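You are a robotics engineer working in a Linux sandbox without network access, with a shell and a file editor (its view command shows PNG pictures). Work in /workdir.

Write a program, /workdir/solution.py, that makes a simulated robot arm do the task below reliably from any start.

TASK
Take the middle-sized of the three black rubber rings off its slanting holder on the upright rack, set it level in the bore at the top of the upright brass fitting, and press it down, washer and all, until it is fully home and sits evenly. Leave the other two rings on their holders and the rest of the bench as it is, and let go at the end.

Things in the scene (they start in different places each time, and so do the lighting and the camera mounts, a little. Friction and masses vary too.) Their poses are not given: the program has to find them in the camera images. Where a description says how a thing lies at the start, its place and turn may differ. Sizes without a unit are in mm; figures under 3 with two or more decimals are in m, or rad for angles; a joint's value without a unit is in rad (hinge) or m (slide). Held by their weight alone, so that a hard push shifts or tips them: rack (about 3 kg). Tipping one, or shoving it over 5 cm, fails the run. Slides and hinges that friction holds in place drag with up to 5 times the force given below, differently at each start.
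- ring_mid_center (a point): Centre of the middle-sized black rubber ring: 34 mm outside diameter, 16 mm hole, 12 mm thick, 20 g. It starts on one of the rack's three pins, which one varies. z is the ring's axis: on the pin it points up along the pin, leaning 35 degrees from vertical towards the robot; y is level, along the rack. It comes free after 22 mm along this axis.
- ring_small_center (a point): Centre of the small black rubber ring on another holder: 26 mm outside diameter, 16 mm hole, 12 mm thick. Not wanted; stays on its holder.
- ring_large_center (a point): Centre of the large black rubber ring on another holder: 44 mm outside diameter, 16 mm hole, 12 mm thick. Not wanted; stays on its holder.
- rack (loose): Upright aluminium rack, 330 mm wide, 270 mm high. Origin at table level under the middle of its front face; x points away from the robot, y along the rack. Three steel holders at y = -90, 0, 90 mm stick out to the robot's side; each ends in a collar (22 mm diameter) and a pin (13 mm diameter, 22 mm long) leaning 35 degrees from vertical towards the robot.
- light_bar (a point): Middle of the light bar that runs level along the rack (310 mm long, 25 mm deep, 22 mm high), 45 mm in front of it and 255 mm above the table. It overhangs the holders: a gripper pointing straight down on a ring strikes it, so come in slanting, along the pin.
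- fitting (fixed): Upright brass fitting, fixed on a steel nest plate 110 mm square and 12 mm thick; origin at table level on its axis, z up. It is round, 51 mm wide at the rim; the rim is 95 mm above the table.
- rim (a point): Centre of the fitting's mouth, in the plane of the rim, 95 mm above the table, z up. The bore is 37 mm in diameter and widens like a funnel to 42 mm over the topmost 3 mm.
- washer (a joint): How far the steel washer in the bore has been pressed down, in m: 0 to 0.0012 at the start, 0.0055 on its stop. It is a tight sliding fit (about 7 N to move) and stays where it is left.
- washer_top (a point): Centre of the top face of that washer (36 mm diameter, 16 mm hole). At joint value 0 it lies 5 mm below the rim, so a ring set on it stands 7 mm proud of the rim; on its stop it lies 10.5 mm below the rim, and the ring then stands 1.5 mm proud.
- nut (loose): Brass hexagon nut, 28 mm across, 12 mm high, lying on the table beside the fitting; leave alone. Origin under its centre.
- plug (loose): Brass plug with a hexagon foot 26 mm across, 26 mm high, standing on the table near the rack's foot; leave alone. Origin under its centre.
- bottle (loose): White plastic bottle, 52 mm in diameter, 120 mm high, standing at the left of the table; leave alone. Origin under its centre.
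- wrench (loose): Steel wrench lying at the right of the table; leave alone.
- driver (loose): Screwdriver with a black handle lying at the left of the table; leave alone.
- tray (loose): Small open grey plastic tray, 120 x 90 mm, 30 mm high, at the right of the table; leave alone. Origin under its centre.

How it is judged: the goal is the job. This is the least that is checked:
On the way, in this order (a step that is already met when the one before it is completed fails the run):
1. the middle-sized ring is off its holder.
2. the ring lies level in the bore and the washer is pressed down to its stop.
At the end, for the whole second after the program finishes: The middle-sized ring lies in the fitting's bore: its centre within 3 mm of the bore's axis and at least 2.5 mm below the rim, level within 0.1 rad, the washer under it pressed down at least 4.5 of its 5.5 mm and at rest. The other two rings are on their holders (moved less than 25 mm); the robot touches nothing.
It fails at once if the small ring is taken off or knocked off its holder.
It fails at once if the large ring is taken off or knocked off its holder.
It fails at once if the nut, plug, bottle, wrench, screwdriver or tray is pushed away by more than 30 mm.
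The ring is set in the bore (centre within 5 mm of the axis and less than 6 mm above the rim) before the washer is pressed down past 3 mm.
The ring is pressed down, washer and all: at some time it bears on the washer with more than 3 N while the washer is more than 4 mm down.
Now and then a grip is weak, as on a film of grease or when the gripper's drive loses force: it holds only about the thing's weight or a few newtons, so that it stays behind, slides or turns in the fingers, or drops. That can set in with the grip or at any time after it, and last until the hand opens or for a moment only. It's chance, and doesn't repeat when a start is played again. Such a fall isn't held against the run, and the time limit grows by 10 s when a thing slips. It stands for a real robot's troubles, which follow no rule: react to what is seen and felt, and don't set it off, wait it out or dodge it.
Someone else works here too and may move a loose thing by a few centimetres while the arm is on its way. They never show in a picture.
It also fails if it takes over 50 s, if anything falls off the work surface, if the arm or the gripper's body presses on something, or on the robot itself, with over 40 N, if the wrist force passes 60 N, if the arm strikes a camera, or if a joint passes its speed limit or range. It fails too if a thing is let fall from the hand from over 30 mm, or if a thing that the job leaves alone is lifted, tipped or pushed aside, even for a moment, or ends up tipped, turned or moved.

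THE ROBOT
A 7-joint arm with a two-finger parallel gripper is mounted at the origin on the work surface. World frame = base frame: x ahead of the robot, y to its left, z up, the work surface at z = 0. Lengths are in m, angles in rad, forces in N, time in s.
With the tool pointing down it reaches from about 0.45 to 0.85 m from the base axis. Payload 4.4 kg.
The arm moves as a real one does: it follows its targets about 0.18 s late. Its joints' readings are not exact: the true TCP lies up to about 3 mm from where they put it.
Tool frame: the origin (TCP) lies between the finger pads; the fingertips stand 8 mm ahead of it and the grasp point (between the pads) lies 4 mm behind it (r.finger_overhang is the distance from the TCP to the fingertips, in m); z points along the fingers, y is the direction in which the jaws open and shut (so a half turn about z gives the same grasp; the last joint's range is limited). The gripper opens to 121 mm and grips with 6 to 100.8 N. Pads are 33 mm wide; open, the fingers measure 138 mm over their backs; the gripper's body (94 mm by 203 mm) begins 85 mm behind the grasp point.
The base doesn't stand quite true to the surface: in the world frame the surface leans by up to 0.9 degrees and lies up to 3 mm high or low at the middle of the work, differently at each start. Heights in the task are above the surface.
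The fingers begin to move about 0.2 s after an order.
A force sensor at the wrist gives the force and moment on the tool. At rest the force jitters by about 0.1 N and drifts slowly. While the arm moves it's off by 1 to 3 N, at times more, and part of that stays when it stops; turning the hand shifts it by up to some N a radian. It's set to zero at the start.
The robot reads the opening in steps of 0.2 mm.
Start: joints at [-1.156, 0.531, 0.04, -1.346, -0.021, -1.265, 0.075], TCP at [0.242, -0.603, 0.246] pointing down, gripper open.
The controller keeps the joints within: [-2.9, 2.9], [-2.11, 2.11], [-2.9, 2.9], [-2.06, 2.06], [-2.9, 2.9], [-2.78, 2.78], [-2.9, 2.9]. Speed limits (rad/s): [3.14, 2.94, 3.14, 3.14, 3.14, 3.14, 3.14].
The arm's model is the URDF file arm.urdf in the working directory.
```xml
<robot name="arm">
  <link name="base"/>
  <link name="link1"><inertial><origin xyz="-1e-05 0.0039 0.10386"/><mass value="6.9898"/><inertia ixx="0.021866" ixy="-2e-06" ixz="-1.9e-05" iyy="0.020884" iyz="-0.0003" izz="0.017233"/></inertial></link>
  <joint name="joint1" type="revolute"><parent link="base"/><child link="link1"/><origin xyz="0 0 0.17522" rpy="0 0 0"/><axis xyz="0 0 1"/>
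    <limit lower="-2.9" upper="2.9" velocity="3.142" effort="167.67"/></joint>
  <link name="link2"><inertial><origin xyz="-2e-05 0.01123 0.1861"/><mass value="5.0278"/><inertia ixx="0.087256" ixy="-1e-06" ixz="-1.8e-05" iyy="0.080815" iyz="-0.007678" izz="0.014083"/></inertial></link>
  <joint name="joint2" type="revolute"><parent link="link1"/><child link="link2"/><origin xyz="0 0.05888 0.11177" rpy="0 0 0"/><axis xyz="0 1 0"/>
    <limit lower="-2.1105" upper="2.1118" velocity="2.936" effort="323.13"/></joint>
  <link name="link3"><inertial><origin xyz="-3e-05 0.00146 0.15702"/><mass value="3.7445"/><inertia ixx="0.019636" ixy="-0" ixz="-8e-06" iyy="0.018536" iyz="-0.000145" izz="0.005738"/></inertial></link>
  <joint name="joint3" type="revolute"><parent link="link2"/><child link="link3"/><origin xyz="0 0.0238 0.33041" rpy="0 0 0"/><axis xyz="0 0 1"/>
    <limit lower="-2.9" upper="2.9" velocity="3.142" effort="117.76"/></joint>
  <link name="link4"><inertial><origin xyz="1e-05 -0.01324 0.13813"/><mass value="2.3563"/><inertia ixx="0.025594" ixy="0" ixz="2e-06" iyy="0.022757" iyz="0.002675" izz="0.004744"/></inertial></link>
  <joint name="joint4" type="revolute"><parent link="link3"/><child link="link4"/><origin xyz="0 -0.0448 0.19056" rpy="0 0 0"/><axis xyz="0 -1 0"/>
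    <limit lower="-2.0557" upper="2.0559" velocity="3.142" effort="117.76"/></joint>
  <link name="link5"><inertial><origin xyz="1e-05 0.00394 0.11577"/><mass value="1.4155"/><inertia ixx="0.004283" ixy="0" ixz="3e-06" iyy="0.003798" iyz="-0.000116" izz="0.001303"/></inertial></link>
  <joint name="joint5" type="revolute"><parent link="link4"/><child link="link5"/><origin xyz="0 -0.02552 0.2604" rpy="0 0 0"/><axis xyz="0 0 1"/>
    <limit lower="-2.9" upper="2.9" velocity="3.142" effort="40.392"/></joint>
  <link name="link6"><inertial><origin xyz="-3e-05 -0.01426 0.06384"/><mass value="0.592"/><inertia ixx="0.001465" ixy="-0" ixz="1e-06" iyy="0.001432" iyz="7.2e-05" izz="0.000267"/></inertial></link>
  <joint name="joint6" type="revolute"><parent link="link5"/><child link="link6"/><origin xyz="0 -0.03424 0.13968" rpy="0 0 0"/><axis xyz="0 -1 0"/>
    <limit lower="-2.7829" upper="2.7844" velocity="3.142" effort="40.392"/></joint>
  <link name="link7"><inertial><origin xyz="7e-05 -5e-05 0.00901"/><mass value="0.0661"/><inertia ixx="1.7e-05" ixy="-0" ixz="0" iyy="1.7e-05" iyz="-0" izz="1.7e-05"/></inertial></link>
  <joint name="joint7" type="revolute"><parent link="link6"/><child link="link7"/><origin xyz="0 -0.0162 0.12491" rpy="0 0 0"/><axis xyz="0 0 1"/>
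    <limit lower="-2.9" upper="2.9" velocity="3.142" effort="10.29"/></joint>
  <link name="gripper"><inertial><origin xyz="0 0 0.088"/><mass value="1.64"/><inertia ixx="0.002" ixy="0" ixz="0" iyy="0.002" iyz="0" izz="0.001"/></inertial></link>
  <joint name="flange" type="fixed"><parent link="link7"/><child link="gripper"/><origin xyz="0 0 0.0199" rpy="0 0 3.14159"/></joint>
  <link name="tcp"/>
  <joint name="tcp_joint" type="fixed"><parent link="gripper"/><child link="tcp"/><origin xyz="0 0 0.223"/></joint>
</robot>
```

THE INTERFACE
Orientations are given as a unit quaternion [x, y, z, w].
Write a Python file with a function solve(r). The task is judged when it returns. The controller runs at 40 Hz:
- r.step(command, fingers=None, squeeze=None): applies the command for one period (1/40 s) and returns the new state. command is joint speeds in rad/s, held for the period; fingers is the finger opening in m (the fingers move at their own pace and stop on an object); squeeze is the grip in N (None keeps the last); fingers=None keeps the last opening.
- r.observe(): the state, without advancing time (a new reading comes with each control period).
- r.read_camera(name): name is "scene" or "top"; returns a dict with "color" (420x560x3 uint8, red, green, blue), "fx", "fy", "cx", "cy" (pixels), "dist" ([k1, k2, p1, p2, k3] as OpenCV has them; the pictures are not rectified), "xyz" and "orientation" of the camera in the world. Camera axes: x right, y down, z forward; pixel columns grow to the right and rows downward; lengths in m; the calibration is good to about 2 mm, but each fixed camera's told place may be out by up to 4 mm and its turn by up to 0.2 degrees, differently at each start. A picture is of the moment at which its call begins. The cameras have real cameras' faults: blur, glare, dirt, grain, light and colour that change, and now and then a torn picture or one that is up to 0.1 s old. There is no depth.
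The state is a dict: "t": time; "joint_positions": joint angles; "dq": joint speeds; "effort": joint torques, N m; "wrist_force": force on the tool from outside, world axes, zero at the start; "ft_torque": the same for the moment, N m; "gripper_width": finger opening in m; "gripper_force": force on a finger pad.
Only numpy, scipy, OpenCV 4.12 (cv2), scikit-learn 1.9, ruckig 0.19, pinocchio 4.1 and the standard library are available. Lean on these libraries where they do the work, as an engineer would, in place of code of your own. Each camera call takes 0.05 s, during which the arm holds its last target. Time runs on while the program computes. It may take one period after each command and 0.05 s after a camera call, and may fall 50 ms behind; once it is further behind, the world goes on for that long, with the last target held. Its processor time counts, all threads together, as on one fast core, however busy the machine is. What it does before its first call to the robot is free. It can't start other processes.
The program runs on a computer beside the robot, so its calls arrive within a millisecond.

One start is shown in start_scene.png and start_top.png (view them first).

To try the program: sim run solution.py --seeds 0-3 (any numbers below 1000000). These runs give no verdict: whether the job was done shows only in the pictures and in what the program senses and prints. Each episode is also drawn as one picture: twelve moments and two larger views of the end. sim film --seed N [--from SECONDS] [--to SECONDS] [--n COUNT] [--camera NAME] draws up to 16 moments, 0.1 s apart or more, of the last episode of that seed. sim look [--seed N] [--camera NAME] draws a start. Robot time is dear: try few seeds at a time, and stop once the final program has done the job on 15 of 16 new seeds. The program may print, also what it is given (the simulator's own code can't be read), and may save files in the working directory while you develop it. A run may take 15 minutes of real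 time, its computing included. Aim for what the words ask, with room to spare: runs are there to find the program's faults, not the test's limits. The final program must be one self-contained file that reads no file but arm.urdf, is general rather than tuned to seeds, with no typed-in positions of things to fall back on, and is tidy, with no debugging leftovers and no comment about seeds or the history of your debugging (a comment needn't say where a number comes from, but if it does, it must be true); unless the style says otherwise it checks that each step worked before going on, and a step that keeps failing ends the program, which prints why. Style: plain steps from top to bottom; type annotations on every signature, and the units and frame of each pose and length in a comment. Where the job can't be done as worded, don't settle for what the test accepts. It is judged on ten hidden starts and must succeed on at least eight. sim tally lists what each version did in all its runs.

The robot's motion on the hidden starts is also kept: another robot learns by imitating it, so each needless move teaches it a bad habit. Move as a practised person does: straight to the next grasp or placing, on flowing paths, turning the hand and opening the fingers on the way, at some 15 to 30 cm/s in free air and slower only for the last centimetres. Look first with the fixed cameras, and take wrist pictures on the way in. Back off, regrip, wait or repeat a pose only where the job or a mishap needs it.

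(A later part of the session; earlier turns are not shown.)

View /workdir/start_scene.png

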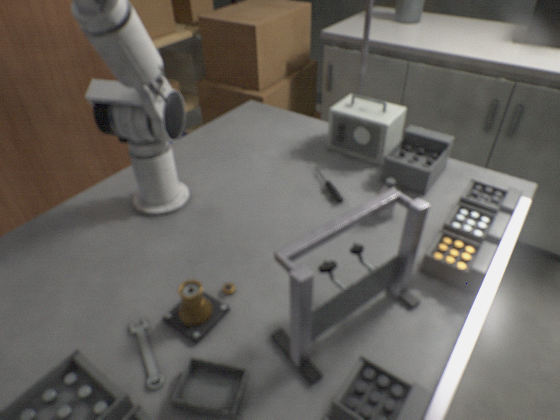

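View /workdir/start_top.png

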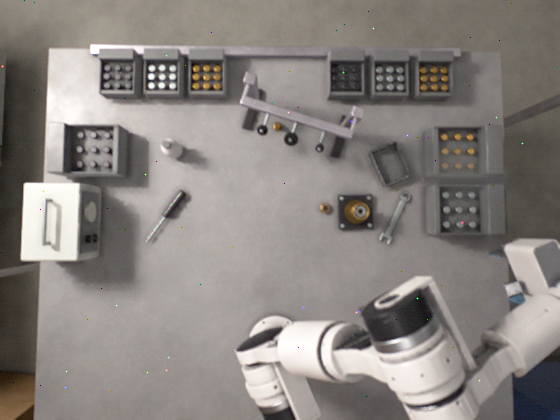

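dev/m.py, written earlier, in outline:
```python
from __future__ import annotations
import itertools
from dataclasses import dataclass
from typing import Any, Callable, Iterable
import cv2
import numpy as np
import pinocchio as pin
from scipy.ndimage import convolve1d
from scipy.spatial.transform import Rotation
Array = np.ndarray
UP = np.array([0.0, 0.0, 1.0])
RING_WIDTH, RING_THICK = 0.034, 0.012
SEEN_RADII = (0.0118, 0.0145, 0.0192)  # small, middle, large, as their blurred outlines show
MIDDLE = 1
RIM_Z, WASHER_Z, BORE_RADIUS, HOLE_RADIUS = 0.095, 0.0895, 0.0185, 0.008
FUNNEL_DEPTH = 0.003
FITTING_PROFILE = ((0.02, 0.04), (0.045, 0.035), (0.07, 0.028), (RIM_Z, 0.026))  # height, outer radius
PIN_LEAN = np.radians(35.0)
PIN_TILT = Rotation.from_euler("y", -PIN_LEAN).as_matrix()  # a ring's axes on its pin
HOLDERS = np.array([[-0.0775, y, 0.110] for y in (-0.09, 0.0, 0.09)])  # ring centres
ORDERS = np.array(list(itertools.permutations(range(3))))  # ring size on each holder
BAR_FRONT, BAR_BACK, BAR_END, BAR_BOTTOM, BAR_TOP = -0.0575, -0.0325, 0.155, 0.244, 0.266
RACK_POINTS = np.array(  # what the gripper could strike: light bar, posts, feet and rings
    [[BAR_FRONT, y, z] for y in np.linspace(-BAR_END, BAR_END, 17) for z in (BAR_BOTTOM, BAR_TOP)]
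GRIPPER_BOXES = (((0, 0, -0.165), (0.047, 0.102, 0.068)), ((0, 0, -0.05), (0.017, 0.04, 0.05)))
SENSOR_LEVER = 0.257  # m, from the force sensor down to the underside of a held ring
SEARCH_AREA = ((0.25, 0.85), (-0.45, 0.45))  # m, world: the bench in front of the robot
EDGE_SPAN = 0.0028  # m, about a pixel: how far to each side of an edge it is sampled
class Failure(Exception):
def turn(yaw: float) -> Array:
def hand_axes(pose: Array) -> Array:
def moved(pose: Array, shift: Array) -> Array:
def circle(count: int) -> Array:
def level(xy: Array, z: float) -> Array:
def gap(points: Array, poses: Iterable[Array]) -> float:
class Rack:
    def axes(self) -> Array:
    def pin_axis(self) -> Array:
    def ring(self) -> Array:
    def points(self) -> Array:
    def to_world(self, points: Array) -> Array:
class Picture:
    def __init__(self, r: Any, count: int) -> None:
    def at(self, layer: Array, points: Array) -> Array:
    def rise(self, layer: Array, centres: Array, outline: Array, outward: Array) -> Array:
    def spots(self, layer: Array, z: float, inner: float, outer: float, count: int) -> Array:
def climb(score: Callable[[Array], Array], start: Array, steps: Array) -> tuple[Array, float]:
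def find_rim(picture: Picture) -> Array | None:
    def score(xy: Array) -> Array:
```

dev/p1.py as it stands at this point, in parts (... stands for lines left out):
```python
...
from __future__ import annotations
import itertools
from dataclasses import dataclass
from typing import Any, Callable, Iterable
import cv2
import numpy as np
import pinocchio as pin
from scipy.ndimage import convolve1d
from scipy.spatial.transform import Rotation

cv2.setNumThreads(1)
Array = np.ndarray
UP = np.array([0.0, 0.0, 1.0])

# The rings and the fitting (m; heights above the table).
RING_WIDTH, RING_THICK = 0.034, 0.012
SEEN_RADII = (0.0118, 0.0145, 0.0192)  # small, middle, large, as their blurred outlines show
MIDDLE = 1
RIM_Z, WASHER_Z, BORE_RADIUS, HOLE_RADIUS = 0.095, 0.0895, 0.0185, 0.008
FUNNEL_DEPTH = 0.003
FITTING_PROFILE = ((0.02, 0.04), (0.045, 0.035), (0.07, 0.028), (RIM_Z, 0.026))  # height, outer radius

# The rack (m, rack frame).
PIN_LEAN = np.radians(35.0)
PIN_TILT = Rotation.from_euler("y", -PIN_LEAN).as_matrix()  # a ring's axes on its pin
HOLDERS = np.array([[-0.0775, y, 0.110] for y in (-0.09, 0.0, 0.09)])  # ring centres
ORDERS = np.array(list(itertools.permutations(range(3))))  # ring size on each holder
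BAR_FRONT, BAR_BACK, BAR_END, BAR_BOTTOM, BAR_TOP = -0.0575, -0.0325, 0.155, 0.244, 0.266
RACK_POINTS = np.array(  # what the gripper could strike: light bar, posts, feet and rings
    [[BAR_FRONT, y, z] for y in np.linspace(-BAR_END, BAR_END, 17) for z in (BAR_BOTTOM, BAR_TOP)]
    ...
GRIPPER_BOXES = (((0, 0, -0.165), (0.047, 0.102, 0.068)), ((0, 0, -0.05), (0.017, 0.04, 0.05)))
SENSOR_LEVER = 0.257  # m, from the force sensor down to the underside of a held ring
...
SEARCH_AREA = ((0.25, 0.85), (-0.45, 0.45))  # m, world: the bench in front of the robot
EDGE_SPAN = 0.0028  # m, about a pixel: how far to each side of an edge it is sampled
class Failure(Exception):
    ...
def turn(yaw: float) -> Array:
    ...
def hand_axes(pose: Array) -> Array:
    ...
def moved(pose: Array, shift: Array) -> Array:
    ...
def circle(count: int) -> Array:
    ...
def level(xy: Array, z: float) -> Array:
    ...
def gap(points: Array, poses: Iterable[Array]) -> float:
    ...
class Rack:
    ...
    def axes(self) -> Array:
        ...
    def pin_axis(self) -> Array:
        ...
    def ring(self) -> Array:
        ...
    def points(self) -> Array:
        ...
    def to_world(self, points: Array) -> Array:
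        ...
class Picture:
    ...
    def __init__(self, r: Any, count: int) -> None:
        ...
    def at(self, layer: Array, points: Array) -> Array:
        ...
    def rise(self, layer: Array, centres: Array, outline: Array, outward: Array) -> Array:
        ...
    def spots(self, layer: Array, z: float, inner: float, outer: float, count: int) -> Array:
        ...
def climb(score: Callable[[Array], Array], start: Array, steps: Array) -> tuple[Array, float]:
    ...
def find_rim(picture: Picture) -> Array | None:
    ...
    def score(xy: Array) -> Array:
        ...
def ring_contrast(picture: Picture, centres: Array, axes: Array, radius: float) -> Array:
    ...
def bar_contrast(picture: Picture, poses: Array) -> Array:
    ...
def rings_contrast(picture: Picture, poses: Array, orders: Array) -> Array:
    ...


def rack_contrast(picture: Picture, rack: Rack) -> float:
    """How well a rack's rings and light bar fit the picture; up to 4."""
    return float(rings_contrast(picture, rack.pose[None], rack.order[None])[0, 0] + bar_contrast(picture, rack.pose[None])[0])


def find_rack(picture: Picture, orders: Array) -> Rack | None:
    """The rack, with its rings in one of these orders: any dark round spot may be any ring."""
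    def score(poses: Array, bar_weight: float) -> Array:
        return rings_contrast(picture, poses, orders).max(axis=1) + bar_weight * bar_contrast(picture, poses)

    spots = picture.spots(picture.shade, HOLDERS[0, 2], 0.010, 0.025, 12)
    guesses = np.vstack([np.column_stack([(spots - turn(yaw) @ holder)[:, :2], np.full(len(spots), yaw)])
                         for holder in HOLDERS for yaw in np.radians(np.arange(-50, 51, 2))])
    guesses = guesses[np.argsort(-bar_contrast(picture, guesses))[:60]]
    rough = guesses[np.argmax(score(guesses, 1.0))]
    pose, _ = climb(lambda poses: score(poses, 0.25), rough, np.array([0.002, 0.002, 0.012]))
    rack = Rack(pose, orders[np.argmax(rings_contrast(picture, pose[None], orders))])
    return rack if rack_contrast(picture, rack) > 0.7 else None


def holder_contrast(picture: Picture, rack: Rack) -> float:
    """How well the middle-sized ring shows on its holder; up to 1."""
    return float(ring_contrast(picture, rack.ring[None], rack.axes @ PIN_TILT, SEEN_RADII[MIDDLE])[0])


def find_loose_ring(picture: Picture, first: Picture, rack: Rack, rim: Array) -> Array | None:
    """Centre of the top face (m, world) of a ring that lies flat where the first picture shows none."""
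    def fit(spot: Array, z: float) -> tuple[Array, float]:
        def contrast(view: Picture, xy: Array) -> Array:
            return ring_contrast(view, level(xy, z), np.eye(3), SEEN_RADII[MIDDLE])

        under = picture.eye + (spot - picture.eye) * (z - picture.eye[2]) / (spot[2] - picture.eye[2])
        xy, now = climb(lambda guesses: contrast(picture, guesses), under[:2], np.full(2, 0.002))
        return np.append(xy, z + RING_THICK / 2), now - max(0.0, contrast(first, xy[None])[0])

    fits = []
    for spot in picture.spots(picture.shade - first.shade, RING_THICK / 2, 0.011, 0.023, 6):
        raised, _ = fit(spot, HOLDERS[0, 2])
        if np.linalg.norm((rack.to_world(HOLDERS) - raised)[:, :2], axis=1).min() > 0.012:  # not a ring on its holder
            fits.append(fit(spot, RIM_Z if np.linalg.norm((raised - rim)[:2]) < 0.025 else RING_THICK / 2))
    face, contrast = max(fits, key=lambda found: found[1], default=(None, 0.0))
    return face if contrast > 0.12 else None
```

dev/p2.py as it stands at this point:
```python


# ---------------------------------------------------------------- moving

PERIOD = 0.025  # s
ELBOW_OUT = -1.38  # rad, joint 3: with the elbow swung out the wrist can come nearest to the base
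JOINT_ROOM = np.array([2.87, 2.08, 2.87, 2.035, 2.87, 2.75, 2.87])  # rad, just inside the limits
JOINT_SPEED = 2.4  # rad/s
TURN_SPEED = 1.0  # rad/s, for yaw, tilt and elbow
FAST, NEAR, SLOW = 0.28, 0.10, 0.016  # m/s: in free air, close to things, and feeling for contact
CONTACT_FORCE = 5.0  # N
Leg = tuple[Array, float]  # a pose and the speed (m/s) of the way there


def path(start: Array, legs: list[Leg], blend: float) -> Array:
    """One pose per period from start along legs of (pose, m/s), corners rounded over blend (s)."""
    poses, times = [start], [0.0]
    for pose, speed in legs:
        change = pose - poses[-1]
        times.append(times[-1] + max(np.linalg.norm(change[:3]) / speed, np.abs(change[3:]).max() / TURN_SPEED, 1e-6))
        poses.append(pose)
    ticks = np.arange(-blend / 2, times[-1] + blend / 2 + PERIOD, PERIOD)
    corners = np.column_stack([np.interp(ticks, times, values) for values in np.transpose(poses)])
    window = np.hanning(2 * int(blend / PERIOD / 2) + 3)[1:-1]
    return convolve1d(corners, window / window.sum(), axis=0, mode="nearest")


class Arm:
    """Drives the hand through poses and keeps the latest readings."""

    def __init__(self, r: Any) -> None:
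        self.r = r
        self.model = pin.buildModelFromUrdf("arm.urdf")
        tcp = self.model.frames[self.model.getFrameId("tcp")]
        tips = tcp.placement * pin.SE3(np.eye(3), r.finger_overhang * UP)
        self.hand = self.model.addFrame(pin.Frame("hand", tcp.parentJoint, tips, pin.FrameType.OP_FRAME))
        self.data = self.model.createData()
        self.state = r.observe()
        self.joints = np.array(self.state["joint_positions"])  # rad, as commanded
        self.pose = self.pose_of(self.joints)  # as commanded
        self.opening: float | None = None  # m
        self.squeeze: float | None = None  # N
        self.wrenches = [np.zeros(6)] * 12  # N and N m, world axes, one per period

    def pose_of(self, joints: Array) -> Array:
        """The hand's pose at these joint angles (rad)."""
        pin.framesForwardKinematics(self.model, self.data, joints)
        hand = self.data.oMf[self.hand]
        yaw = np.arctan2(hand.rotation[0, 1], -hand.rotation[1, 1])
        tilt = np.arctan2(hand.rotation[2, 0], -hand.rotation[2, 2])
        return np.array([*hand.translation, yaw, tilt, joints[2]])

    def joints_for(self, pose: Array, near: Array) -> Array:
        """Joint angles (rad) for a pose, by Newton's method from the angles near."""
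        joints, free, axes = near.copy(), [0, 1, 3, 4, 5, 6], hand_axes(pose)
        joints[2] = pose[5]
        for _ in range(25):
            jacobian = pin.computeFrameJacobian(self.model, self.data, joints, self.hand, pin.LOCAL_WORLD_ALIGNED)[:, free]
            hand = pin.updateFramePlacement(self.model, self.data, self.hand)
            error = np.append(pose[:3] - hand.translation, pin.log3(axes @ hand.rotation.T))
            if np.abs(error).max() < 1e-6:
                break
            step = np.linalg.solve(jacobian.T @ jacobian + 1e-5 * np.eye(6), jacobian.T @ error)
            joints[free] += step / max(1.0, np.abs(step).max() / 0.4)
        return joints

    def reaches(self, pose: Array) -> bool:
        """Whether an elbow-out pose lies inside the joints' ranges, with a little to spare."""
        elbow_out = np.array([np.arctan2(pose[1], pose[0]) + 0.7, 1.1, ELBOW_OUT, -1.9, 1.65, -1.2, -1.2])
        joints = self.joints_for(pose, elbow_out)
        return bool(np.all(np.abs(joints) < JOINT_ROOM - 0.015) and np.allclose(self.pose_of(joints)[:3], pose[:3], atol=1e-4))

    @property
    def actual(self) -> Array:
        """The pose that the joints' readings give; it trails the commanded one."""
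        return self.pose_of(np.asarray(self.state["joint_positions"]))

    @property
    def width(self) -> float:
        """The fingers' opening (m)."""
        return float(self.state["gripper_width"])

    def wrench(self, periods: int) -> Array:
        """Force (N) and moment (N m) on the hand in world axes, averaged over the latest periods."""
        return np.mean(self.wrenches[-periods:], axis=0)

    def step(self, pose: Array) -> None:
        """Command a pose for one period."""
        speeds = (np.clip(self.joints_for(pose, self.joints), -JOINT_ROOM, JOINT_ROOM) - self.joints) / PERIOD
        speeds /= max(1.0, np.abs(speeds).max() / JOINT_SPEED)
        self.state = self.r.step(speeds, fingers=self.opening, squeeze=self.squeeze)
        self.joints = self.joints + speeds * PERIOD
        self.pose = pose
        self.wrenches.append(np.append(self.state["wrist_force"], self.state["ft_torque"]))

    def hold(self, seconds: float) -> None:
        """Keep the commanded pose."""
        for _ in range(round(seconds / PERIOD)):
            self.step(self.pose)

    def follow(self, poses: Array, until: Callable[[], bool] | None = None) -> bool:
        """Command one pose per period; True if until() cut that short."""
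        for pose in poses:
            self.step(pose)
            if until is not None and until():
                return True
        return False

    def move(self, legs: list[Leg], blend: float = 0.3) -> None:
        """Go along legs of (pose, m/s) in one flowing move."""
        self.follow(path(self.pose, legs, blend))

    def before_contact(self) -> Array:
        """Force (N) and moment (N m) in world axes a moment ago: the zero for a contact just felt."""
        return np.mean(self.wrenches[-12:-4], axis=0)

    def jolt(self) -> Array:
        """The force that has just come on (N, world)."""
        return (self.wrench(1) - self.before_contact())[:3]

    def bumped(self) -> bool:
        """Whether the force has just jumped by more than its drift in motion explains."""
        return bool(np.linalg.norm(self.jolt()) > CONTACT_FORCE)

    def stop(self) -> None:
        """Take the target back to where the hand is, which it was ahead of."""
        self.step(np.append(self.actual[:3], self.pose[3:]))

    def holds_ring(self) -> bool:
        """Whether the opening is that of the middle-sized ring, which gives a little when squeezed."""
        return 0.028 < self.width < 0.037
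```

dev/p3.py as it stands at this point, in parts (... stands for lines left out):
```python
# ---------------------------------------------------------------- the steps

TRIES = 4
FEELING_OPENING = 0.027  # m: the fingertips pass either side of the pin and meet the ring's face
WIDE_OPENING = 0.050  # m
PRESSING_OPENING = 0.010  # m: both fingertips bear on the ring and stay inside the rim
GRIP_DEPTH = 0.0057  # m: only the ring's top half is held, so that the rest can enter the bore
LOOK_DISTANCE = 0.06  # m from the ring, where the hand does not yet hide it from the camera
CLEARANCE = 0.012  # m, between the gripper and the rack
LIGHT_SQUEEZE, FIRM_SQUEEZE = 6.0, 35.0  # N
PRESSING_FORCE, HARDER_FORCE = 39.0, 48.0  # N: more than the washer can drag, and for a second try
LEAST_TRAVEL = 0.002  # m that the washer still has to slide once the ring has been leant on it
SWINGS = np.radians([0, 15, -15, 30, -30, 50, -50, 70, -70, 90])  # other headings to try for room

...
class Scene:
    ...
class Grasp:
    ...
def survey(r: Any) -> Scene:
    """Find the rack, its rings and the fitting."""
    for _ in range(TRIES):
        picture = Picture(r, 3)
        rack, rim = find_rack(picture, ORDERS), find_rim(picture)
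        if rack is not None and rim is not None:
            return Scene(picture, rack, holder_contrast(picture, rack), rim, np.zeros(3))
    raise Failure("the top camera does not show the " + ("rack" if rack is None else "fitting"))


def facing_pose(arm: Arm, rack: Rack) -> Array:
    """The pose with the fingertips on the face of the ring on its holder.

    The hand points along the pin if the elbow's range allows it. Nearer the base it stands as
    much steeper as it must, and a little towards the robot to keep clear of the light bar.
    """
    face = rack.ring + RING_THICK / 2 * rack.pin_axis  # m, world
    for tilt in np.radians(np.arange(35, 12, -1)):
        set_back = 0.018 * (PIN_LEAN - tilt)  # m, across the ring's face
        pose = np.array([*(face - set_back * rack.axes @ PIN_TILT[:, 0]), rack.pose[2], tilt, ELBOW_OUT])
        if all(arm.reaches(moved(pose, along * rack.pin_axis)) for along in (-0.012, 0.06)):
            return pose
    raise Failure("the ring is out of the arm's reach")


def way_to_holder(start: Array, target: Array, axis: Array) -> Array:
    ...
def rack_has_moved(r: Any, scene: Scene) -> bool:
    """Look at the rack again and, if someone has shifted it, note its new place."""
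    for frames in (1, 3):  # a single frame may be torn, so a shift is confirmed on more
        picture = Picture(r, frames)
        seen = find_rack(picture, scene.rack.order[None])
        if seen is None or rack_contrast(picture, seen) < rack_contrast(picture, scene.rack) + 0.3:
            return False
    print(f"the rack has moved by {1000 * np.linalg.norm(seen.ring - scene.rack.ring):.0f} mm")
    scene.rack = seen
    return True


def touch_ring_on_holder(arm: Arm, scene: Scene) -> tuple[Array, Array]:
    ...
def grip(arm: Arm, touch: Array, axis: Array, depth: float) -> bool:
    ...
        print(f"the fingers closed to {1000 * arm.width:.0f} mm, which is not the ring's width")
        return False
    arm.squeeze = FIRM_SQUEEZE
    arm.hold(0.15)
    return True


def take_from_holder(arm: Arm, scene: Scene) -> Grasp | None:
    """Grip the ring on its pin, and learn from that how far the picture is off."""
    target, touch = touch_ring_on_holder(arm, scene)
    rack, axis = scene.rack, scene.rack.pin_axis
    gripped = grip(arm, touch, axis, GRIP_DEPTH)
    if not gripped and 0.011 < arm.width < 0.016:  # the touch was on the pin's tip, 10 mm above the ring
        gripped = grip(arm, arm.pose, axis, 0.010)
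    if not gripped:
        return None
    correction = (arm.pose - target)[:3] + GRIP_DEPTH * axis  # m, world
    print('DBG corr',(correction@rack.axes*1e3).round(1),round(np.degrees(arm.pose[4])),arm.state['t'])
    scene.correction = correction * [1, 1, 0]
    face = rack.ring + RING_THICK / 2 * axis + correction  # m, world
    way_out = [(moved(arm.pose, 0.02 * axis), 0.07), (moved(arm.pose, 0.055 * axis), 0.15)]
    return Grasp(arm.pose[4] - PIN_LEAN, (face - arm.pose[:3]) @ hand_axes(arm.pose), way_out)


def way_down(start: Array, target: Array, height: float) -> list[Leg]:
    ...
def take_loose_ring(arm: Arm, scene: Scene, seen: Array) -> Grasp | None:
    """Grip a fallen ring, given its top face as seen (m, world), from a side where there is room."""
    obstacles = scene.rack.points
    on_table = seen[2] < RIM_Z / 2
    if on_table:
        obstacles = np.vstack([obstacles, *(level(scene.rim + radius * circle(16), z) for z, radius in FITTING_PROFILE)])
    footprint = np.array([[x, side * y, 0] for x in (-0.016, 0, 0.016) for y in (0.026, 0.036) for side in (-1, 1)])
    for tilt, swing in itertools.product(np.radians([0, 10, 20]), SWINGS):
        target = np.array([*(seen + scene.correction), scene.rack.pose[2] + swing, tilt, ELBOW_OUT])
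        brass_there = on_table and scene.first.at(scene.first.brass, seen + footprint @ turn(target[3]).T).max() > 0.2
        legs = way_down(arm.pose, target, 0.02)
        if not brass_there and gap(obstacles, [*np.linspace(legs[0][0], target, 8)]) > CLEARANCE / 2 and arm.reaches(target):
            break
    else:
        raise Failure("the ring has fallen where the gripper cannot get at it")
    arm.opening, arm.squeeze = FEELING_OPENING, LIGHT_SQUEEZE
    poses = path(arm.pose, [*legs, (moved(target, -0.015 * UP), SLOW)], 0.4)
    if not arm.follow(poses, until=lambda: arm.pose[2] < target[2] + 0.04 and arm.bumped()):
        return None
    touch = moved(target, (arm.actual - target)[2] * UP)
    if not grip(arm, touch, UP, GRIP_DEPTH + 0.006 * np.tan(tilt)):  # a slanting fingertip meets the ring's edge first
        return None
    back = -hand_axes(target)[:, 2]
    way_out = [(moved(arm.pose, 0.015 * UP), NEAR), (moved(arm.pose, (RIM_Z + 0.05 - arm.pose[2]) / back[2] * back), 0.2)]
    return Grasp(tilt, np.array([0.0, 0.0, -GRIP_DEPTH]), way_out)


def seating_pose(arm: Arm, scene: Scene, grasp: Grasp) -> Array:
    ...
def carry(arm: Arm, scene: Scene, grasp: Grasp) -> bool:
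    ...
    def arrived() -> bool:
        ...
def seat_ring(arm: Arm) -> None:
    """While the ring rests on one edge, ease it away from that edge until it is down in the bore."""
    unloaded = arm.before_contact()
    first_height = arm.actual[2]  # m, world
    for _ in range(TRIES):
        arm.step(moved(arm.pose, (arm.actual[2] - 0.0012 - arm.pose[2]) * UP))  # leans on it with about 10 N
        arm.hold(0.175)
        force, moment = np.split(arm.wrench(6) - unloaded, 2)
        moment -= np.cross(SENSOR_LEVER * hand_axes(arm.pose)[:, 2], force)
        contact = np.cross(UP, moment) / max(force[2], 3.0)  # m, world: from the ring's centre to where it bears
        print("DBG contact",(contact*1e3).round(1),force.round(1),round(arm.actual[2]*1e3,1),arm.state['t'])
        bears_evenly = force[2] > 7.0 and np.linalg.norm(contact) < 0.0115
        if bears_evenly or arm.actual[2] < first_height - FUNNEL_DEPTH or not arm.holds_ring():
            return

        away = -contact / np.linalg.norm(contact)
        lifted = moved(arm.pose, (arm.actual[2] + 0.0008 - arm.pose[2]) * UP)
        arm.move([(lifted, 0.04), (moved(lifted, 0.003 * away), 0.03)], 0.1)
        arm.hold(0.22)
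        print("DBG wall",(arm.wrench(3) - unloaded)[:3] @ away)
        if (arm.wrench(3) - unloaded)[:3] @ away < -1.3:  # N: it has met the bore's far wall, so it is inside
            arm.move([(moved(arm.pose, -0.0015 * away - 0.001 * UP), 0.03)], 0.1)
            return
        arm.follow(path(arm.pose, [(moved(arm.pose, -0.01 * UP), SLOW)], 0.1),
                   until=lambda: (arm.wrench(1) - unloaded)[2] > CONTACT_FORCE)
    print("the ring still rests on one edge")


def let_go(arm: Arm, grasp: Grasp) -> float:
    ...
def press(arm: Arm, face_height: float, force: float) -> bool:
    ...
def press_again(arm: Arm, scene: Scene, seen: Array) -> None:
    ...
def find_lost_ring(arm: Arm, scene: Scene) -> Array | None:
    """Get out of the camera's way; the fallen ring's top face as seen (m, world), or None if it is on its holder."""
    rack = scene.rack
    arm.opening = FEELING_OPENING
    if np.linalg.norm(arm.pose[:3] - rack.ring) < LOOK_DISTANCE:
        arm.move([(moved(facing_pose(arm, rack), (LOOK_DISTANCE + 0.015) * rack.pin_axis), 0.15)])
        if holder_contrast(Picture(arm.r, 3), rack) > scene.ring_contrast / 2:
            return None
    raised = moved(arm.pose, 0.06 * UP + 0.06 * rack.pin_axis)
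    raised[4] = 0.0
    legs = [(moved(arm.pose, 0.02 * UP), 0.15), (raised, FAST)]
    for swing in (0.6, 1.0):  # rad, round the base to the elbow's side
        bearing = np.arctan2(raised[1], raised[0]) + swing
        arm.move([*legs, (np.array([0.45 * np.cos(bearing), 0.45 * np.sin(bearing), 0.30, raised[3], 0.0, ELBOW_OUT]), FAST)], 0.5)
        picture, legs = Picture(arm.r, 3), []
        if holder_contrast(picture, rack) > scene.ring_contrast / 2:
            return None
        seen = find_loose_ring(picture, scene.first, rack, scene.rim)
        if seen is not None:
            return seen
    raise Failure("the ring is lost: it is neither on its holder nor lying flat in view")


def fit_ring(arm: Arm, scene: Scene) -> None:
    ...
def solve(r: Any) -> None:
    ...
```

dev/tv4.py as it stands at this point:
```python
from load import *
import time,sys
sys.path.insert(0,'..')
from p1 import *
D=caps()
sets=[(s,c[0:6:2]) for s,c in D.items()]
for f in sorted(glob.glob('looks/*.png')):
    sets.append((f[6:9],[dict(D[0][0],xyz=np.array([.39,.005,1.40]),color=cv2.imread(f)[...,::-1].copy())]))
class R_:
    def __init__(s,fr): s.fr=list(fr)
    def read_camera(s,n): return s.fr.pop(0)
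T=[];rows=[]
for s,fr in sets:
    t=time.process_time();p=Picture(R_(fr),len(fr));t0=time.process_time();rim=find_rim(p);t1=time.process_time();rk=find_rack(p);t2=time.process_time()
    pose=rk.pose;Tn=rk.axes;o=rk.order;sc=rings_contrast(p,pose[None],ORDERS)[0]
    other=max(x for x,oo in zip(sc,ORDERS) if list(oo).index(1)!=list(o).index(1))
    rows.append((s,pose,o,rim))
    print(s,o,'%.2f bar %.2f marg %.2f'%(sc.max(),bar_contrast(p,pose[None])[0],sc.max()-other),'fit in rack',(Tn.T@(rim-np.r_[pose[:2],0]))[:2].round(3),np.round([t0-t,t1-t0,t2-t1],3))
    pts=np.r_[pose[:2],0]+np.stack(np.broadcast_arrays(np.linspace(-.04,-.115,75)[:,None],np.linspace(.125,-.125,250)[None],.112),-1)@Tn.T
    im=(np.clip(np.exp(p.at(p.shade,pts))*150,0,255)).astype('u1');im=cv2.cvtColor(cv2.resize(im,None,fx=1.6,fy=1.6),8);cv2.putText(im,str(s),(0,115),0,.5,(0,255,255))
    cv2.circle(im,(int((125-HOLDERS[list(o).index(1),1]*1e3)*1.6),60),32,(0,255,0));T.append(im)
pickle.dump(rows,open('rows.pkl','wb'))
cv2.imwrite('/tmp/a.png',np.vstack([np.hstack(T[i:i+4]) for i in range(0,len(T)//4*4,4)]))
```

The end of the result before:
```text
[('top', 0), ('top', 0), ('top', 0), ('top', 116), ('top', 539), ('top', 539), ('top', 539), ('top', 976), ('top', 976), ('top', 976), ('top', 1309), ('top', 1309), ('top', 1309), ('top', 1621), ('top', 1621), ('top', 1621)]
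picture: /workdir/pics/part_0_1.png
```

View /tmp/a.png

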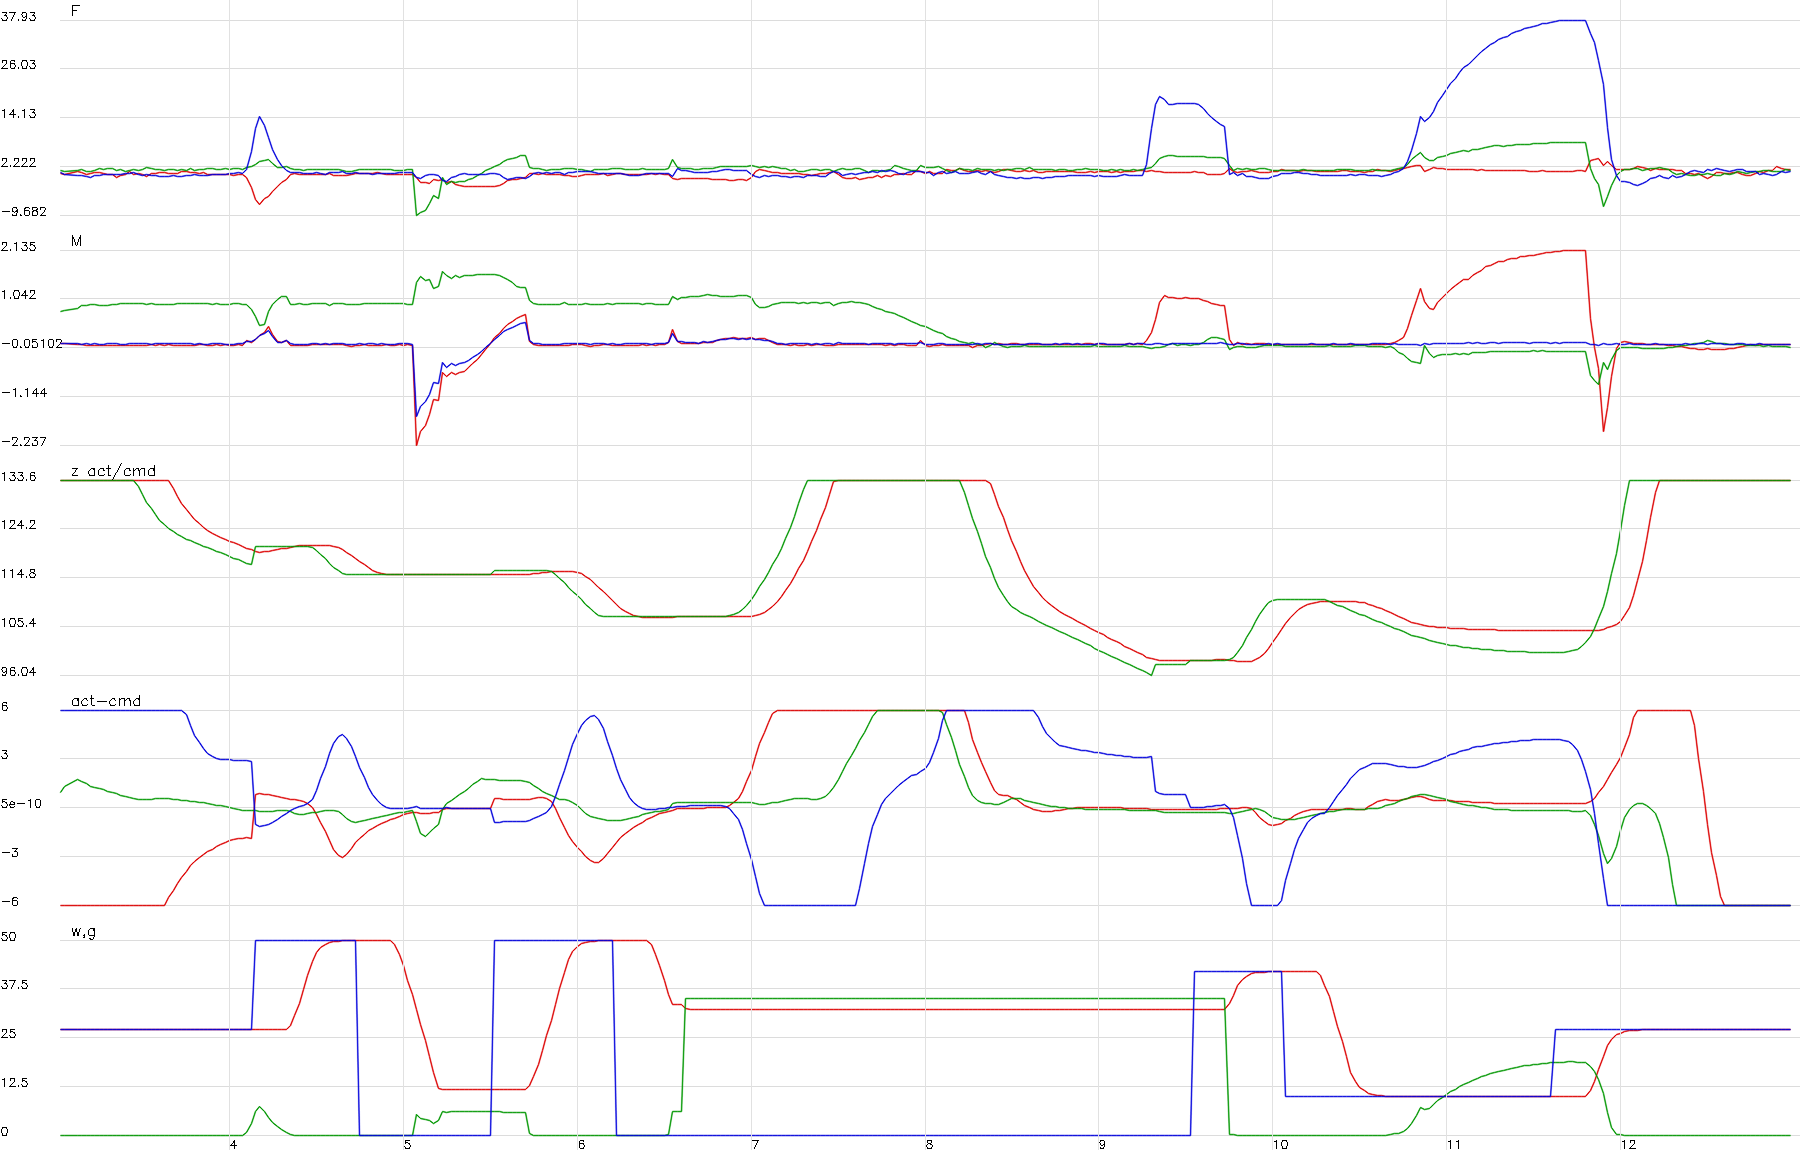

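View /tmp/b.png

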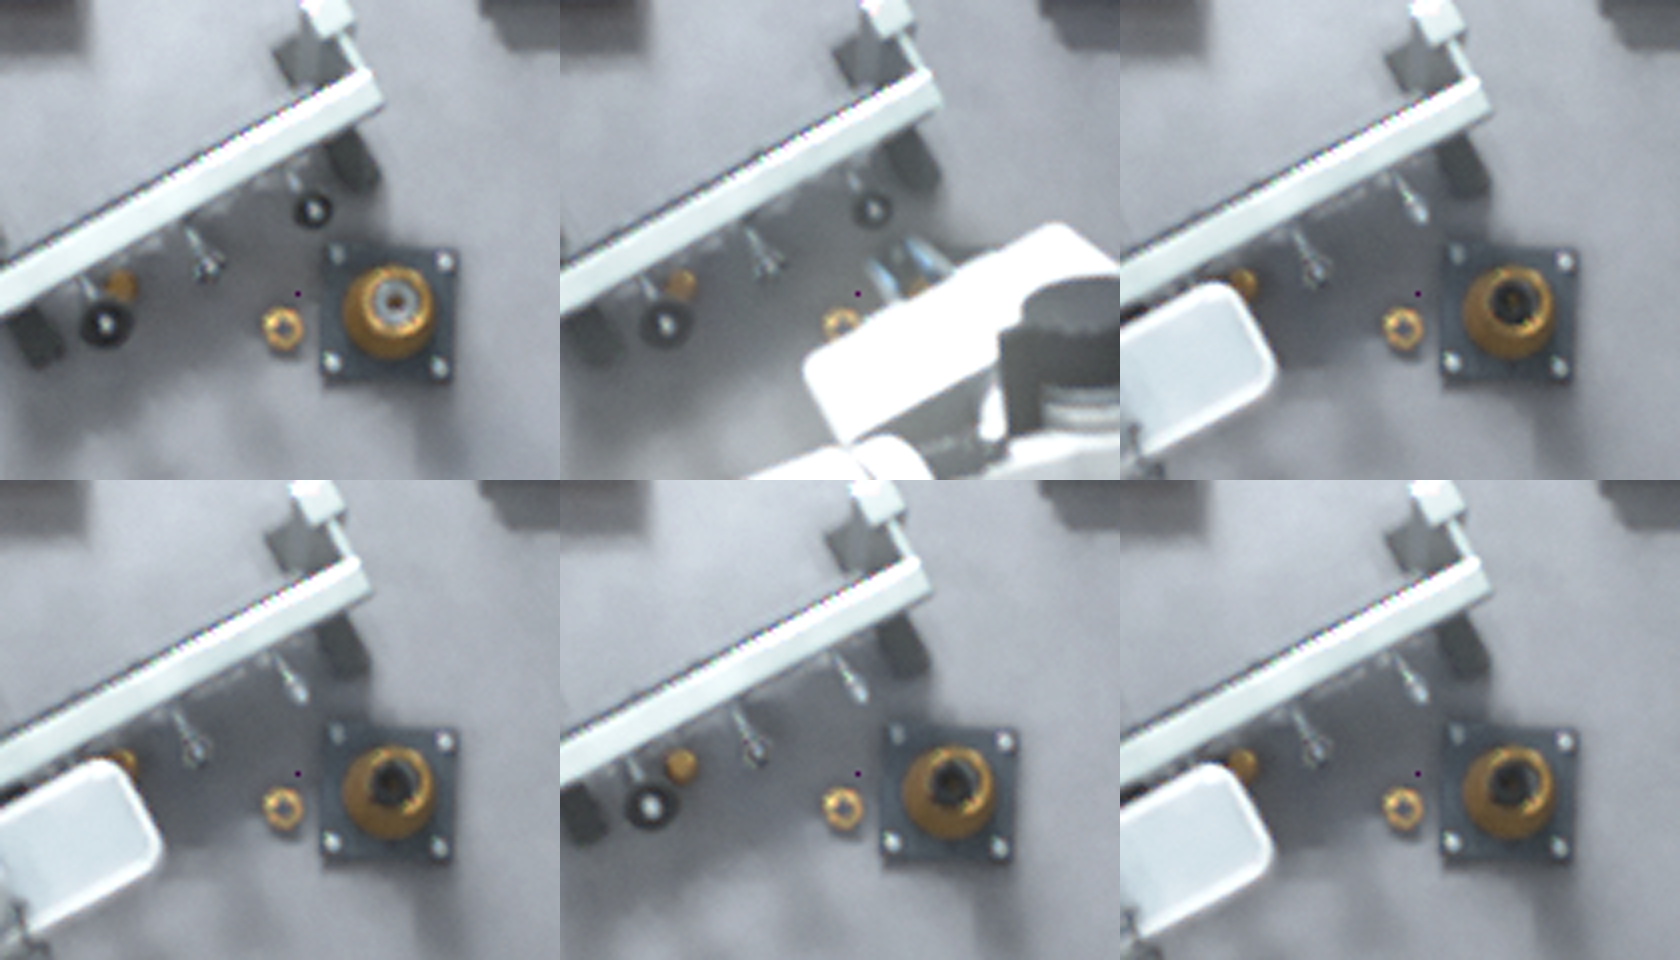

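```bash
cd /workdir/dev; cat > tl.py <<'E'
import pickle,sys
from m import *
np.set_printoptions(precision=3,suppress=True)
class R_:
    def __init__(s,fr): s.fr=list(fr)
    def read_camera(s,n): return s.fr.pop(0)
L,P=pickle.load(open('logs/0.4118.pkl','rb'));r=R_([c for n,i,c in P])
first=Picture(r,3);rack=find_rack(first,ORDERS);rim=find_rim(first);print(rack,rim,holder_contrast(first,rack));p=Picture(r,1);print(holder_contrast(p,rack),rack_contrast(p,rack),rack_contrast(p,find_rack(p,rack.order[None])))
for k in range(4):
    p=Picture(r,3);print('hold',holder_contrast(p,rack),find_loose_ring(p,first,rack,rim))
    for s in list(p.spots(p.shade-first.shade,.006,.011,.023,6))+[rim]:
        xy,c=climb(lambda g:ring_contrast(p,level(g,s[2]),np.eye(3),SEEN_RADII[1]),s[:2],np.full(2,.002))
        w=circle(20);cen=np.r_[xy,s[2]][None]
        print('  ',xy,'%.2f'%c,ring_contrast(first,cen,np.eye(3),SEEN_RADII[1]),np.percentile(p.at(p.shade,cen+.022*w)-p.at(p.shade,cen+.011*w),[15,50]),np.median(p.at(p.shade,cen+.011*w)-first.at(first.shade,cen+.011*w)).round(2))
E
python tl.py
```

```text
Rack(pose=array([0.604, 0.097, 0.489]), order=array([1, 0, 2])) [ 0.508 -0.082  0.095] 0.4381595551967621
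0.24927154183387756 1.0787672996520996 0.9226842522621155
hold -0.08263133466243744 [ 0.505 -0.078  0.101]
   [ 0.512 -0.085] 0.51 [0.032] [0.425 0.527] -0.82
   [0.406 0.303] 0.44 [-0.] [0.084 0.627] -0.8
   [0.403 0.365] 0.31 [-0.002] [0.257 0.368] -0.22
   [0.45  0.293] 0.47 [-0.01] [0.071 0.654] -0.59
   [0.543 0.18 ] 0.23 [-0.064] [0.032 0.165] -0.08
   [0.369 0.409] 0.18 [-0.086] [0.131 0.181] 0.06
   [ 0.505 -0.078] 0.56 [-0.016] [0.441 0.574] -0.8
hold -0.0844149962067604 [0.453 0.288 0.012]
   [ 0.51  -0.085] 0.43 [0.077] [0.299 0.485] -0.78
   [0.403 0.358] 0.31 [0.] [0.268 0.363] -0.25
   [0.407 0.298] 0.43 [0.001] [0.108 0.613] -0.75
   [0.453 0.288] 0.47 [-0.009] [0.091 0.675] -0.57
   [0.543 0.18 ] 0.25 [-0.065] [0.036 0.173] -0.09
   [0.371 0.404] 0.19 [-0.119] [0.12  0.192] 0.02
   [ 0.503 -0.078] 0.48 [0.033] [0.323 0.516] -0.78
hold -0.08115161955356598 [ 0.503 -0.078  0.101]
   [ 0.51  -0.085] 0.43 [0.077] [0.289 0.484] -0.78
   [0.587 0.269] 0.08 [-0.047] [-0.053  0.133] -0.19
   [0.499 0.241] 0.23 [0.043] [-0.001  0.217] -0.32
   [0.558 0.126] 0.20 [0.088] [0.014 0.075] -0.01
   [0.555 0.135] 0.16 [0.034] [-0.008  0.046] -0.0
   [ 0.773 -0.037] 0.00 [-0.053] [-0.039  0.   ] -0.01
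   [ 0.503 -0.078] 0.48 [0.039] [0.309 0.505] -0.76
hold -0.08617261797189713 [0.447 0.296 0.012]
   [ 0.509 -0.083] 0.39 [0.084] [0.295 0.42 ] -0.75
   [0.4   0.366] 0.31 [-0.004] [0.255 0.362] -0.25
   [0.403 0.306] 0.43 [-0.001] [0.102 0.558] -0.78
   [0.447 0.296] 0.46 [-0.005] [0.064 0.638] -0.62
   [0.543 0.18 ] 0.22 [-0.064] [0.033 0.168] -0.09
   [0.448 0.356] 0.20 [-0.002] [0.006 0.086] 0.03
   [ 0.51  -0.085] 0.38 [0.01] [0.142 0.405] -0.62
```

```bash
cd /workdir/dev; python - <<'E'
s=open('p1.py').read()
a=s.index('def find_rack');b=s.index('def holder_contrast');c=s.index('def find_loose_ring')
s=s[:a]+'''def fit_rack(picture: Picture, guesses: Array, orders: Array) -> Rack:
    """The rack that fits best near one of the guessed poses (x, y in m, yaw in rad; world)."""
    def score(poses: Array, bar_weight: float) -> Array:
        return rings_contrast(picture, poses, orders).max(axis=1) + bar_weight * bar_contrast(picture, poses)

    guesses = guesses[np.argsort(-bar_contrast(picture, guesses))[:150]]
    rough = guesses[np.argmax(score(guesses, 1.0))]
    pose, _ = climb(lambda poses: score(poses, 0.25), rough, np.array([0.002, 0.002, 0.012]))
    return Rack(pose, orders[np.argmax(rings_contrast(picture, pose[None], orders))])


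def find_rack(picture: Picture) -> Rack | None:
    """The rack and the order of its rings: any dark round spot may be a ring on any holder."""
    spots = picture.spots(picture.shade, HOLDERS[0, 2], 0.010, 0.025, 12)
    guesses = [np.column_stack([(spots - turn(yaw) @ holder)[:, :2], np.full(len(spots), yaw)])
               for holder in HOLDERS for yaw in np.radians(np.arange(-50, 51, 2))]
    rack = fit_rack(picture, np.vstack(guesses), ORDERS)
    return rack if rack_contrast(picture, rack) > 0.7 else None


def refind_rack(picture: Picture, rack: Rack) -> Rack:
    """The rack within a few centimetres of where it was."""
    shifts = np.arange(-0.06, 0.061, 0.005)  # m
    grid = np.stack(np.meshgrid(shifts, shifts, np.radians(np.arange(-15, 16, 2.5))), axis=-1).reshape(-1, 3)
    return fit_rack(picture, rack.pose + grid, rack.order[None])


'''+s[b:c]+'''def find_loose_ring(picture: Picture, first: Picture, rim: Array, arm_bearing: float) -> Array | None:
    """Centre of the top face (m, world) of a ring lying on the table or the fitting, new since the first picture.

    The arm, which has dark parts of its own, hides everything left of arm_bearing (rad, round the base).
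    """
    ways = circle(20)

    def fit(spot: Array) -> tuple[Array, float]:
        xy, _ = climb(lambda guesses: ring_contrast(picture, level(guesses, spot[2]), np.eye(3), SEEN_RADII[MIDDLE]),
                      spot[:2], np.full(2, 0.003))
        centre = np.append(xy, spot[2])
        body = picture.at(picture.shade, centre + 0.011 * ways)
        darker_than_around = np.percentile(picture.at(picture.shade, centre + 0.022 * ways) - body, 20)
        darker_than_before = np.median(first.at(first.shade, centre + 0.011 * ways) - body)
        return centre + RING_THICK / 2 * UP, min(darker_than_around, darker_than_before)

    spots = picture.spots(picture.shade - first.shade, RING_THICK / 2, 0.011, 0.023, 12)
    at_rim_height = picture.eye + (spots - picture.eye) * (RIM_Z - picture.eye[2]) / (spots[:, 2:] - picture.eye[2])
    on_table = spots[np.linalg.norm(at_rim_height - rim, axis=1) > 0.03]
    fits = [fit(spot) for spot in [rim, *on_table] if np.arctan2(spot[1], spot[0]) < arm_bearing]
    face, darkness = max(fits, key=lambda found: found[1], default=(None, 0.0))
    return face if darkness > 0.12 else None
'''
s=s.replace("RING_WIDTH, RING_THICK = 0.034, 0.012","RING_WIDTH, RING_THICK = 0.034, 0.012\nPIN_WIDTH, PIN_PLAY, PIN_ABOVE_RING = 0.013, 0.0015, 0.010")
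open('p1.py','w').write(s)
s=open('p2.py').read()
s=s.replace("2.035,","2.044,").replace("JOINT_ROOM - 0.015","JOINT_ROOM - 0.012")
open('p2.py','w').write(s)
s=open('p3.py').read()
s=s.replace("find_rack(picture, ORDERS)","find_rack(picture)").replace("np.arange(35, 12, -1)","np.arange(35, 9, -1)")
s=s.replace('''seen = find_rack(picture, scene.rack.order[None])
        if seen is None or rack''','''seen = refind_rack(picture, scene.rack)
        if rack''')
a=s.index('def grip(');b=s.index('def take_from_holder')
s=s[:a]+'''def close_gently(arm: Arm) -> None:
    """Close slowly. If one finger meets a held ring or pin first, centre the hand on it instead of shoving it."""
    jaws, widths = hand_axes(arm.pose)[:, 1], []
    arm.squeeze = LIGHT_SQUEEZE
    while len(widths) < 3 / PERIOD and (len(widths) < 16 or widths[-4] - widths[-1] > 0.0003):
        arm.opening = max(0.0, arm.opening - CLOSING_SPEED * PERIOD)
        arm.step(arm.pose)
        widths.append(arm.width)
        if len(widths) <= 8:  # the fingers have not begun to move, and the arm is coming to rest
            unloaded = arm.wrench(3)
        push = (arm.wrench(1) - unloaded)[:3] @ jaws  # N
        if abs(push) > 1.3:
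            met = RING_WIDTH - 2 * PIN_PLAY if arm.width > RING_WIDTH - 0.002 else PIN_WIDTH  # m
            off_centre = np.sign(push) * (arm.width - met) / 2  # m
            print("DBG off",round(off_centre*1e3,1),round(push,1),arm.width)
            arm.opening = arm.width
            arm.move([(moved(arm.pose, off_centre * jaws), 0.08)], 0.05)
            arm.opening = 0.0
            arm.hold(0.45)
            return
    arm.opening = 0.0


def grip(arm: Arm, touch: Array, axis: Array, depth: float) -> bool:
    """From the pose that touches the ring's face, reach depth (m) down its axis (world) and grip it."""
    arm.opening = WIDE_OPENING
    arm.step(moved(touch, 0.001 * axis))
    arm.hold(0.2)
    down = path(arm.pose, [(moved(touch, -depth * axis), 0.04)], 0.15)
    if arm.follow(down, until=lambda: arm.jolt()[2] > 2 * CONTACT_FORCE):
        arm.stop()
    close_gently(arm)
    if not arm.holds_ring():
        print(f"the fingers closed to {1000 * arm.width:.0f} mm, which is not the ring's width")
        return False
    arm.squeeze = FIRM_SQUEEZE
    arm.hold(0.1)
    return True


'''+s[b:]
s=s.replace("LOOK_DISTANCE =","CLOSING_SPEED = 0.028  # m/s, of the opening\nLOOK_DISTANCE =",1)
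s=s.replace("0.011 < arm.width < 0.016:  # the touch was on the pin's tip, 10 mm above the ring","abs(arm.width - PIN_WIDTH) < 0.003:  # the touch was on the pin's tip").replace("axis, 0.010)","axis, PIN_ABOVE_RING)")
s=s.replace("np.linalg.norm(contact) < 0.0115","np.linalg.norm(contact) < 0.006")
s=s.replace("    rack = scene.rack\n    arm.opening = FEELING_OPENING\n","    rack = scene.rack\n").replace("scene.ring_contrast / 2","scene.ring_contrast / 3").replace("(0.6, 1.0):","(0.7, 1.1):").replace("scene.first, rack, scene.rim)","scene.first, scene.rim, bearing - 0.2)")
s=s.replace('''    for tilt, swing in itertools.product(np.radians([0, 10, 20]), SWINGS):
''','''    swings = SWINGS
    if not on_table:  # jaws that close along its slope set a ring level that leans on the rim
        swings = sorted(SWINGS, key=lambda swing: abs((seen - scene.rim) @ turn(scene.rack.pose[2] + swing)[:, 0]))
    for tilt, swing in itertools.product(np.radians([0, 10, 20]), swings):
''')
open('p3.py','w').write(s)
E
cat p1.py p2.py p3.py > m.py; cat > tl.py <<'E'
import pickle,sys,glob,time
from m import *
np.set_printoptions(precision=3,suppress=True)
class R_:
    def __init__(s,fr): s.fr=list(fr)
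    def read_camera(s,n): return s.fr.pop(0)
for f in sorted(glob.glob('logs/*.pkl')):
    L,P=pickle.load(open(f,'rb'));r=R_([c for n,i,c in P if n=='top'])
    if len(r.fr)<4: continue
    first=Picture(r,3);rack=find_rack(first);rim=find_rim(first);t=time.process_time();p=Picture(r,1)
    old=Rack(rack.pose+[.031,-.022,.07],rack.order);s=refind_rack(p,old)
    print(f,'%.2f now %.2f found %.2f shifted %.2f'%(rack_contrast(first,rack),rack_contrast(p,rack),rack_contrast(p,s),rack_contrast(p,old)),((s.ring-rack.ring)@rack.axes*1e3).round(1),'hold %.2f %.2f'%(holder_contrast(first,rack),holder_contrast(p,rack)),'%.3f'%(time.process_time()-t))
    if '4118' in f:
        while len(r.fr)>=3: print(find_loose_ring(Picture(r,3),first,rim,.25))
E
python tl.py; sed -i 's/find_rack(p)/find_rack(p)/; s/from p1 import/from m import/' tv4.py; cp rows.pkl rows0.pkl; python tv4.py >/dev/null; python -c "
import pickle,numpy as np
for a,b in zip(*[pickle.load(open(f,'rb')) for f in ('rows0.pkl','rows.pkl')]):
    if (a[2]!=b[2]).any() or abs(a[1]-b[1])[:2].max()>.0015: print(a,b)"
```

```text
logs/0.3554.pkl 2.87 now 2.90 found 2.90 shifted 0.08 [ 0.  -0.1  0. ] hold 0.73 0.72 0.259
logs/0.3824.pkl 2.63 now 2.61 found 2.61 shifted -0.30 [-0.2  0.2  0. ] hold 0.76 0.75 0.198
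logs/0.3871.pkl 2.79 now 2.89 found 2.90 shifted -0.23 [-0.1  0.3  0. ] hold 0.72 0.70 0.212
logs/0.3900.pkl 2.67 now 2.62 found 2.62 shifted -0.16 [-0.4 -0.   0. ] hold 0.72 0.70 0.255
logs/0.3969.pkl 2.20 now 2.16 found 2.16 shifted 0.03 [-0.1 -0.   0. ] hold 0.51 0.48 0.267
logs/0.4005.pkl 2.25 now 2.25 found 2.25 shifted -0.23 [-0.5  0.2  0. ] hold 0.48 0.50 0.211
logs/0.4026.pkl 1.98 now 1.89 found 1.89 shifted -0.16 [-0.1  0.3  0. ] hold 0.62 0.53 0.247
logs/0.4118.pkl 1.48 now 1.08 found 1.07 shifted 0.23 [ 0.3 -0.1  0. ] hold 0.44 0.25 0.251
[ 0.505 -0.078  0.101]
[ 0.503 -0.078  0.101]
[ 0.503 -0.078  0.101]
[ 0.503 -0.076  0.101]
```

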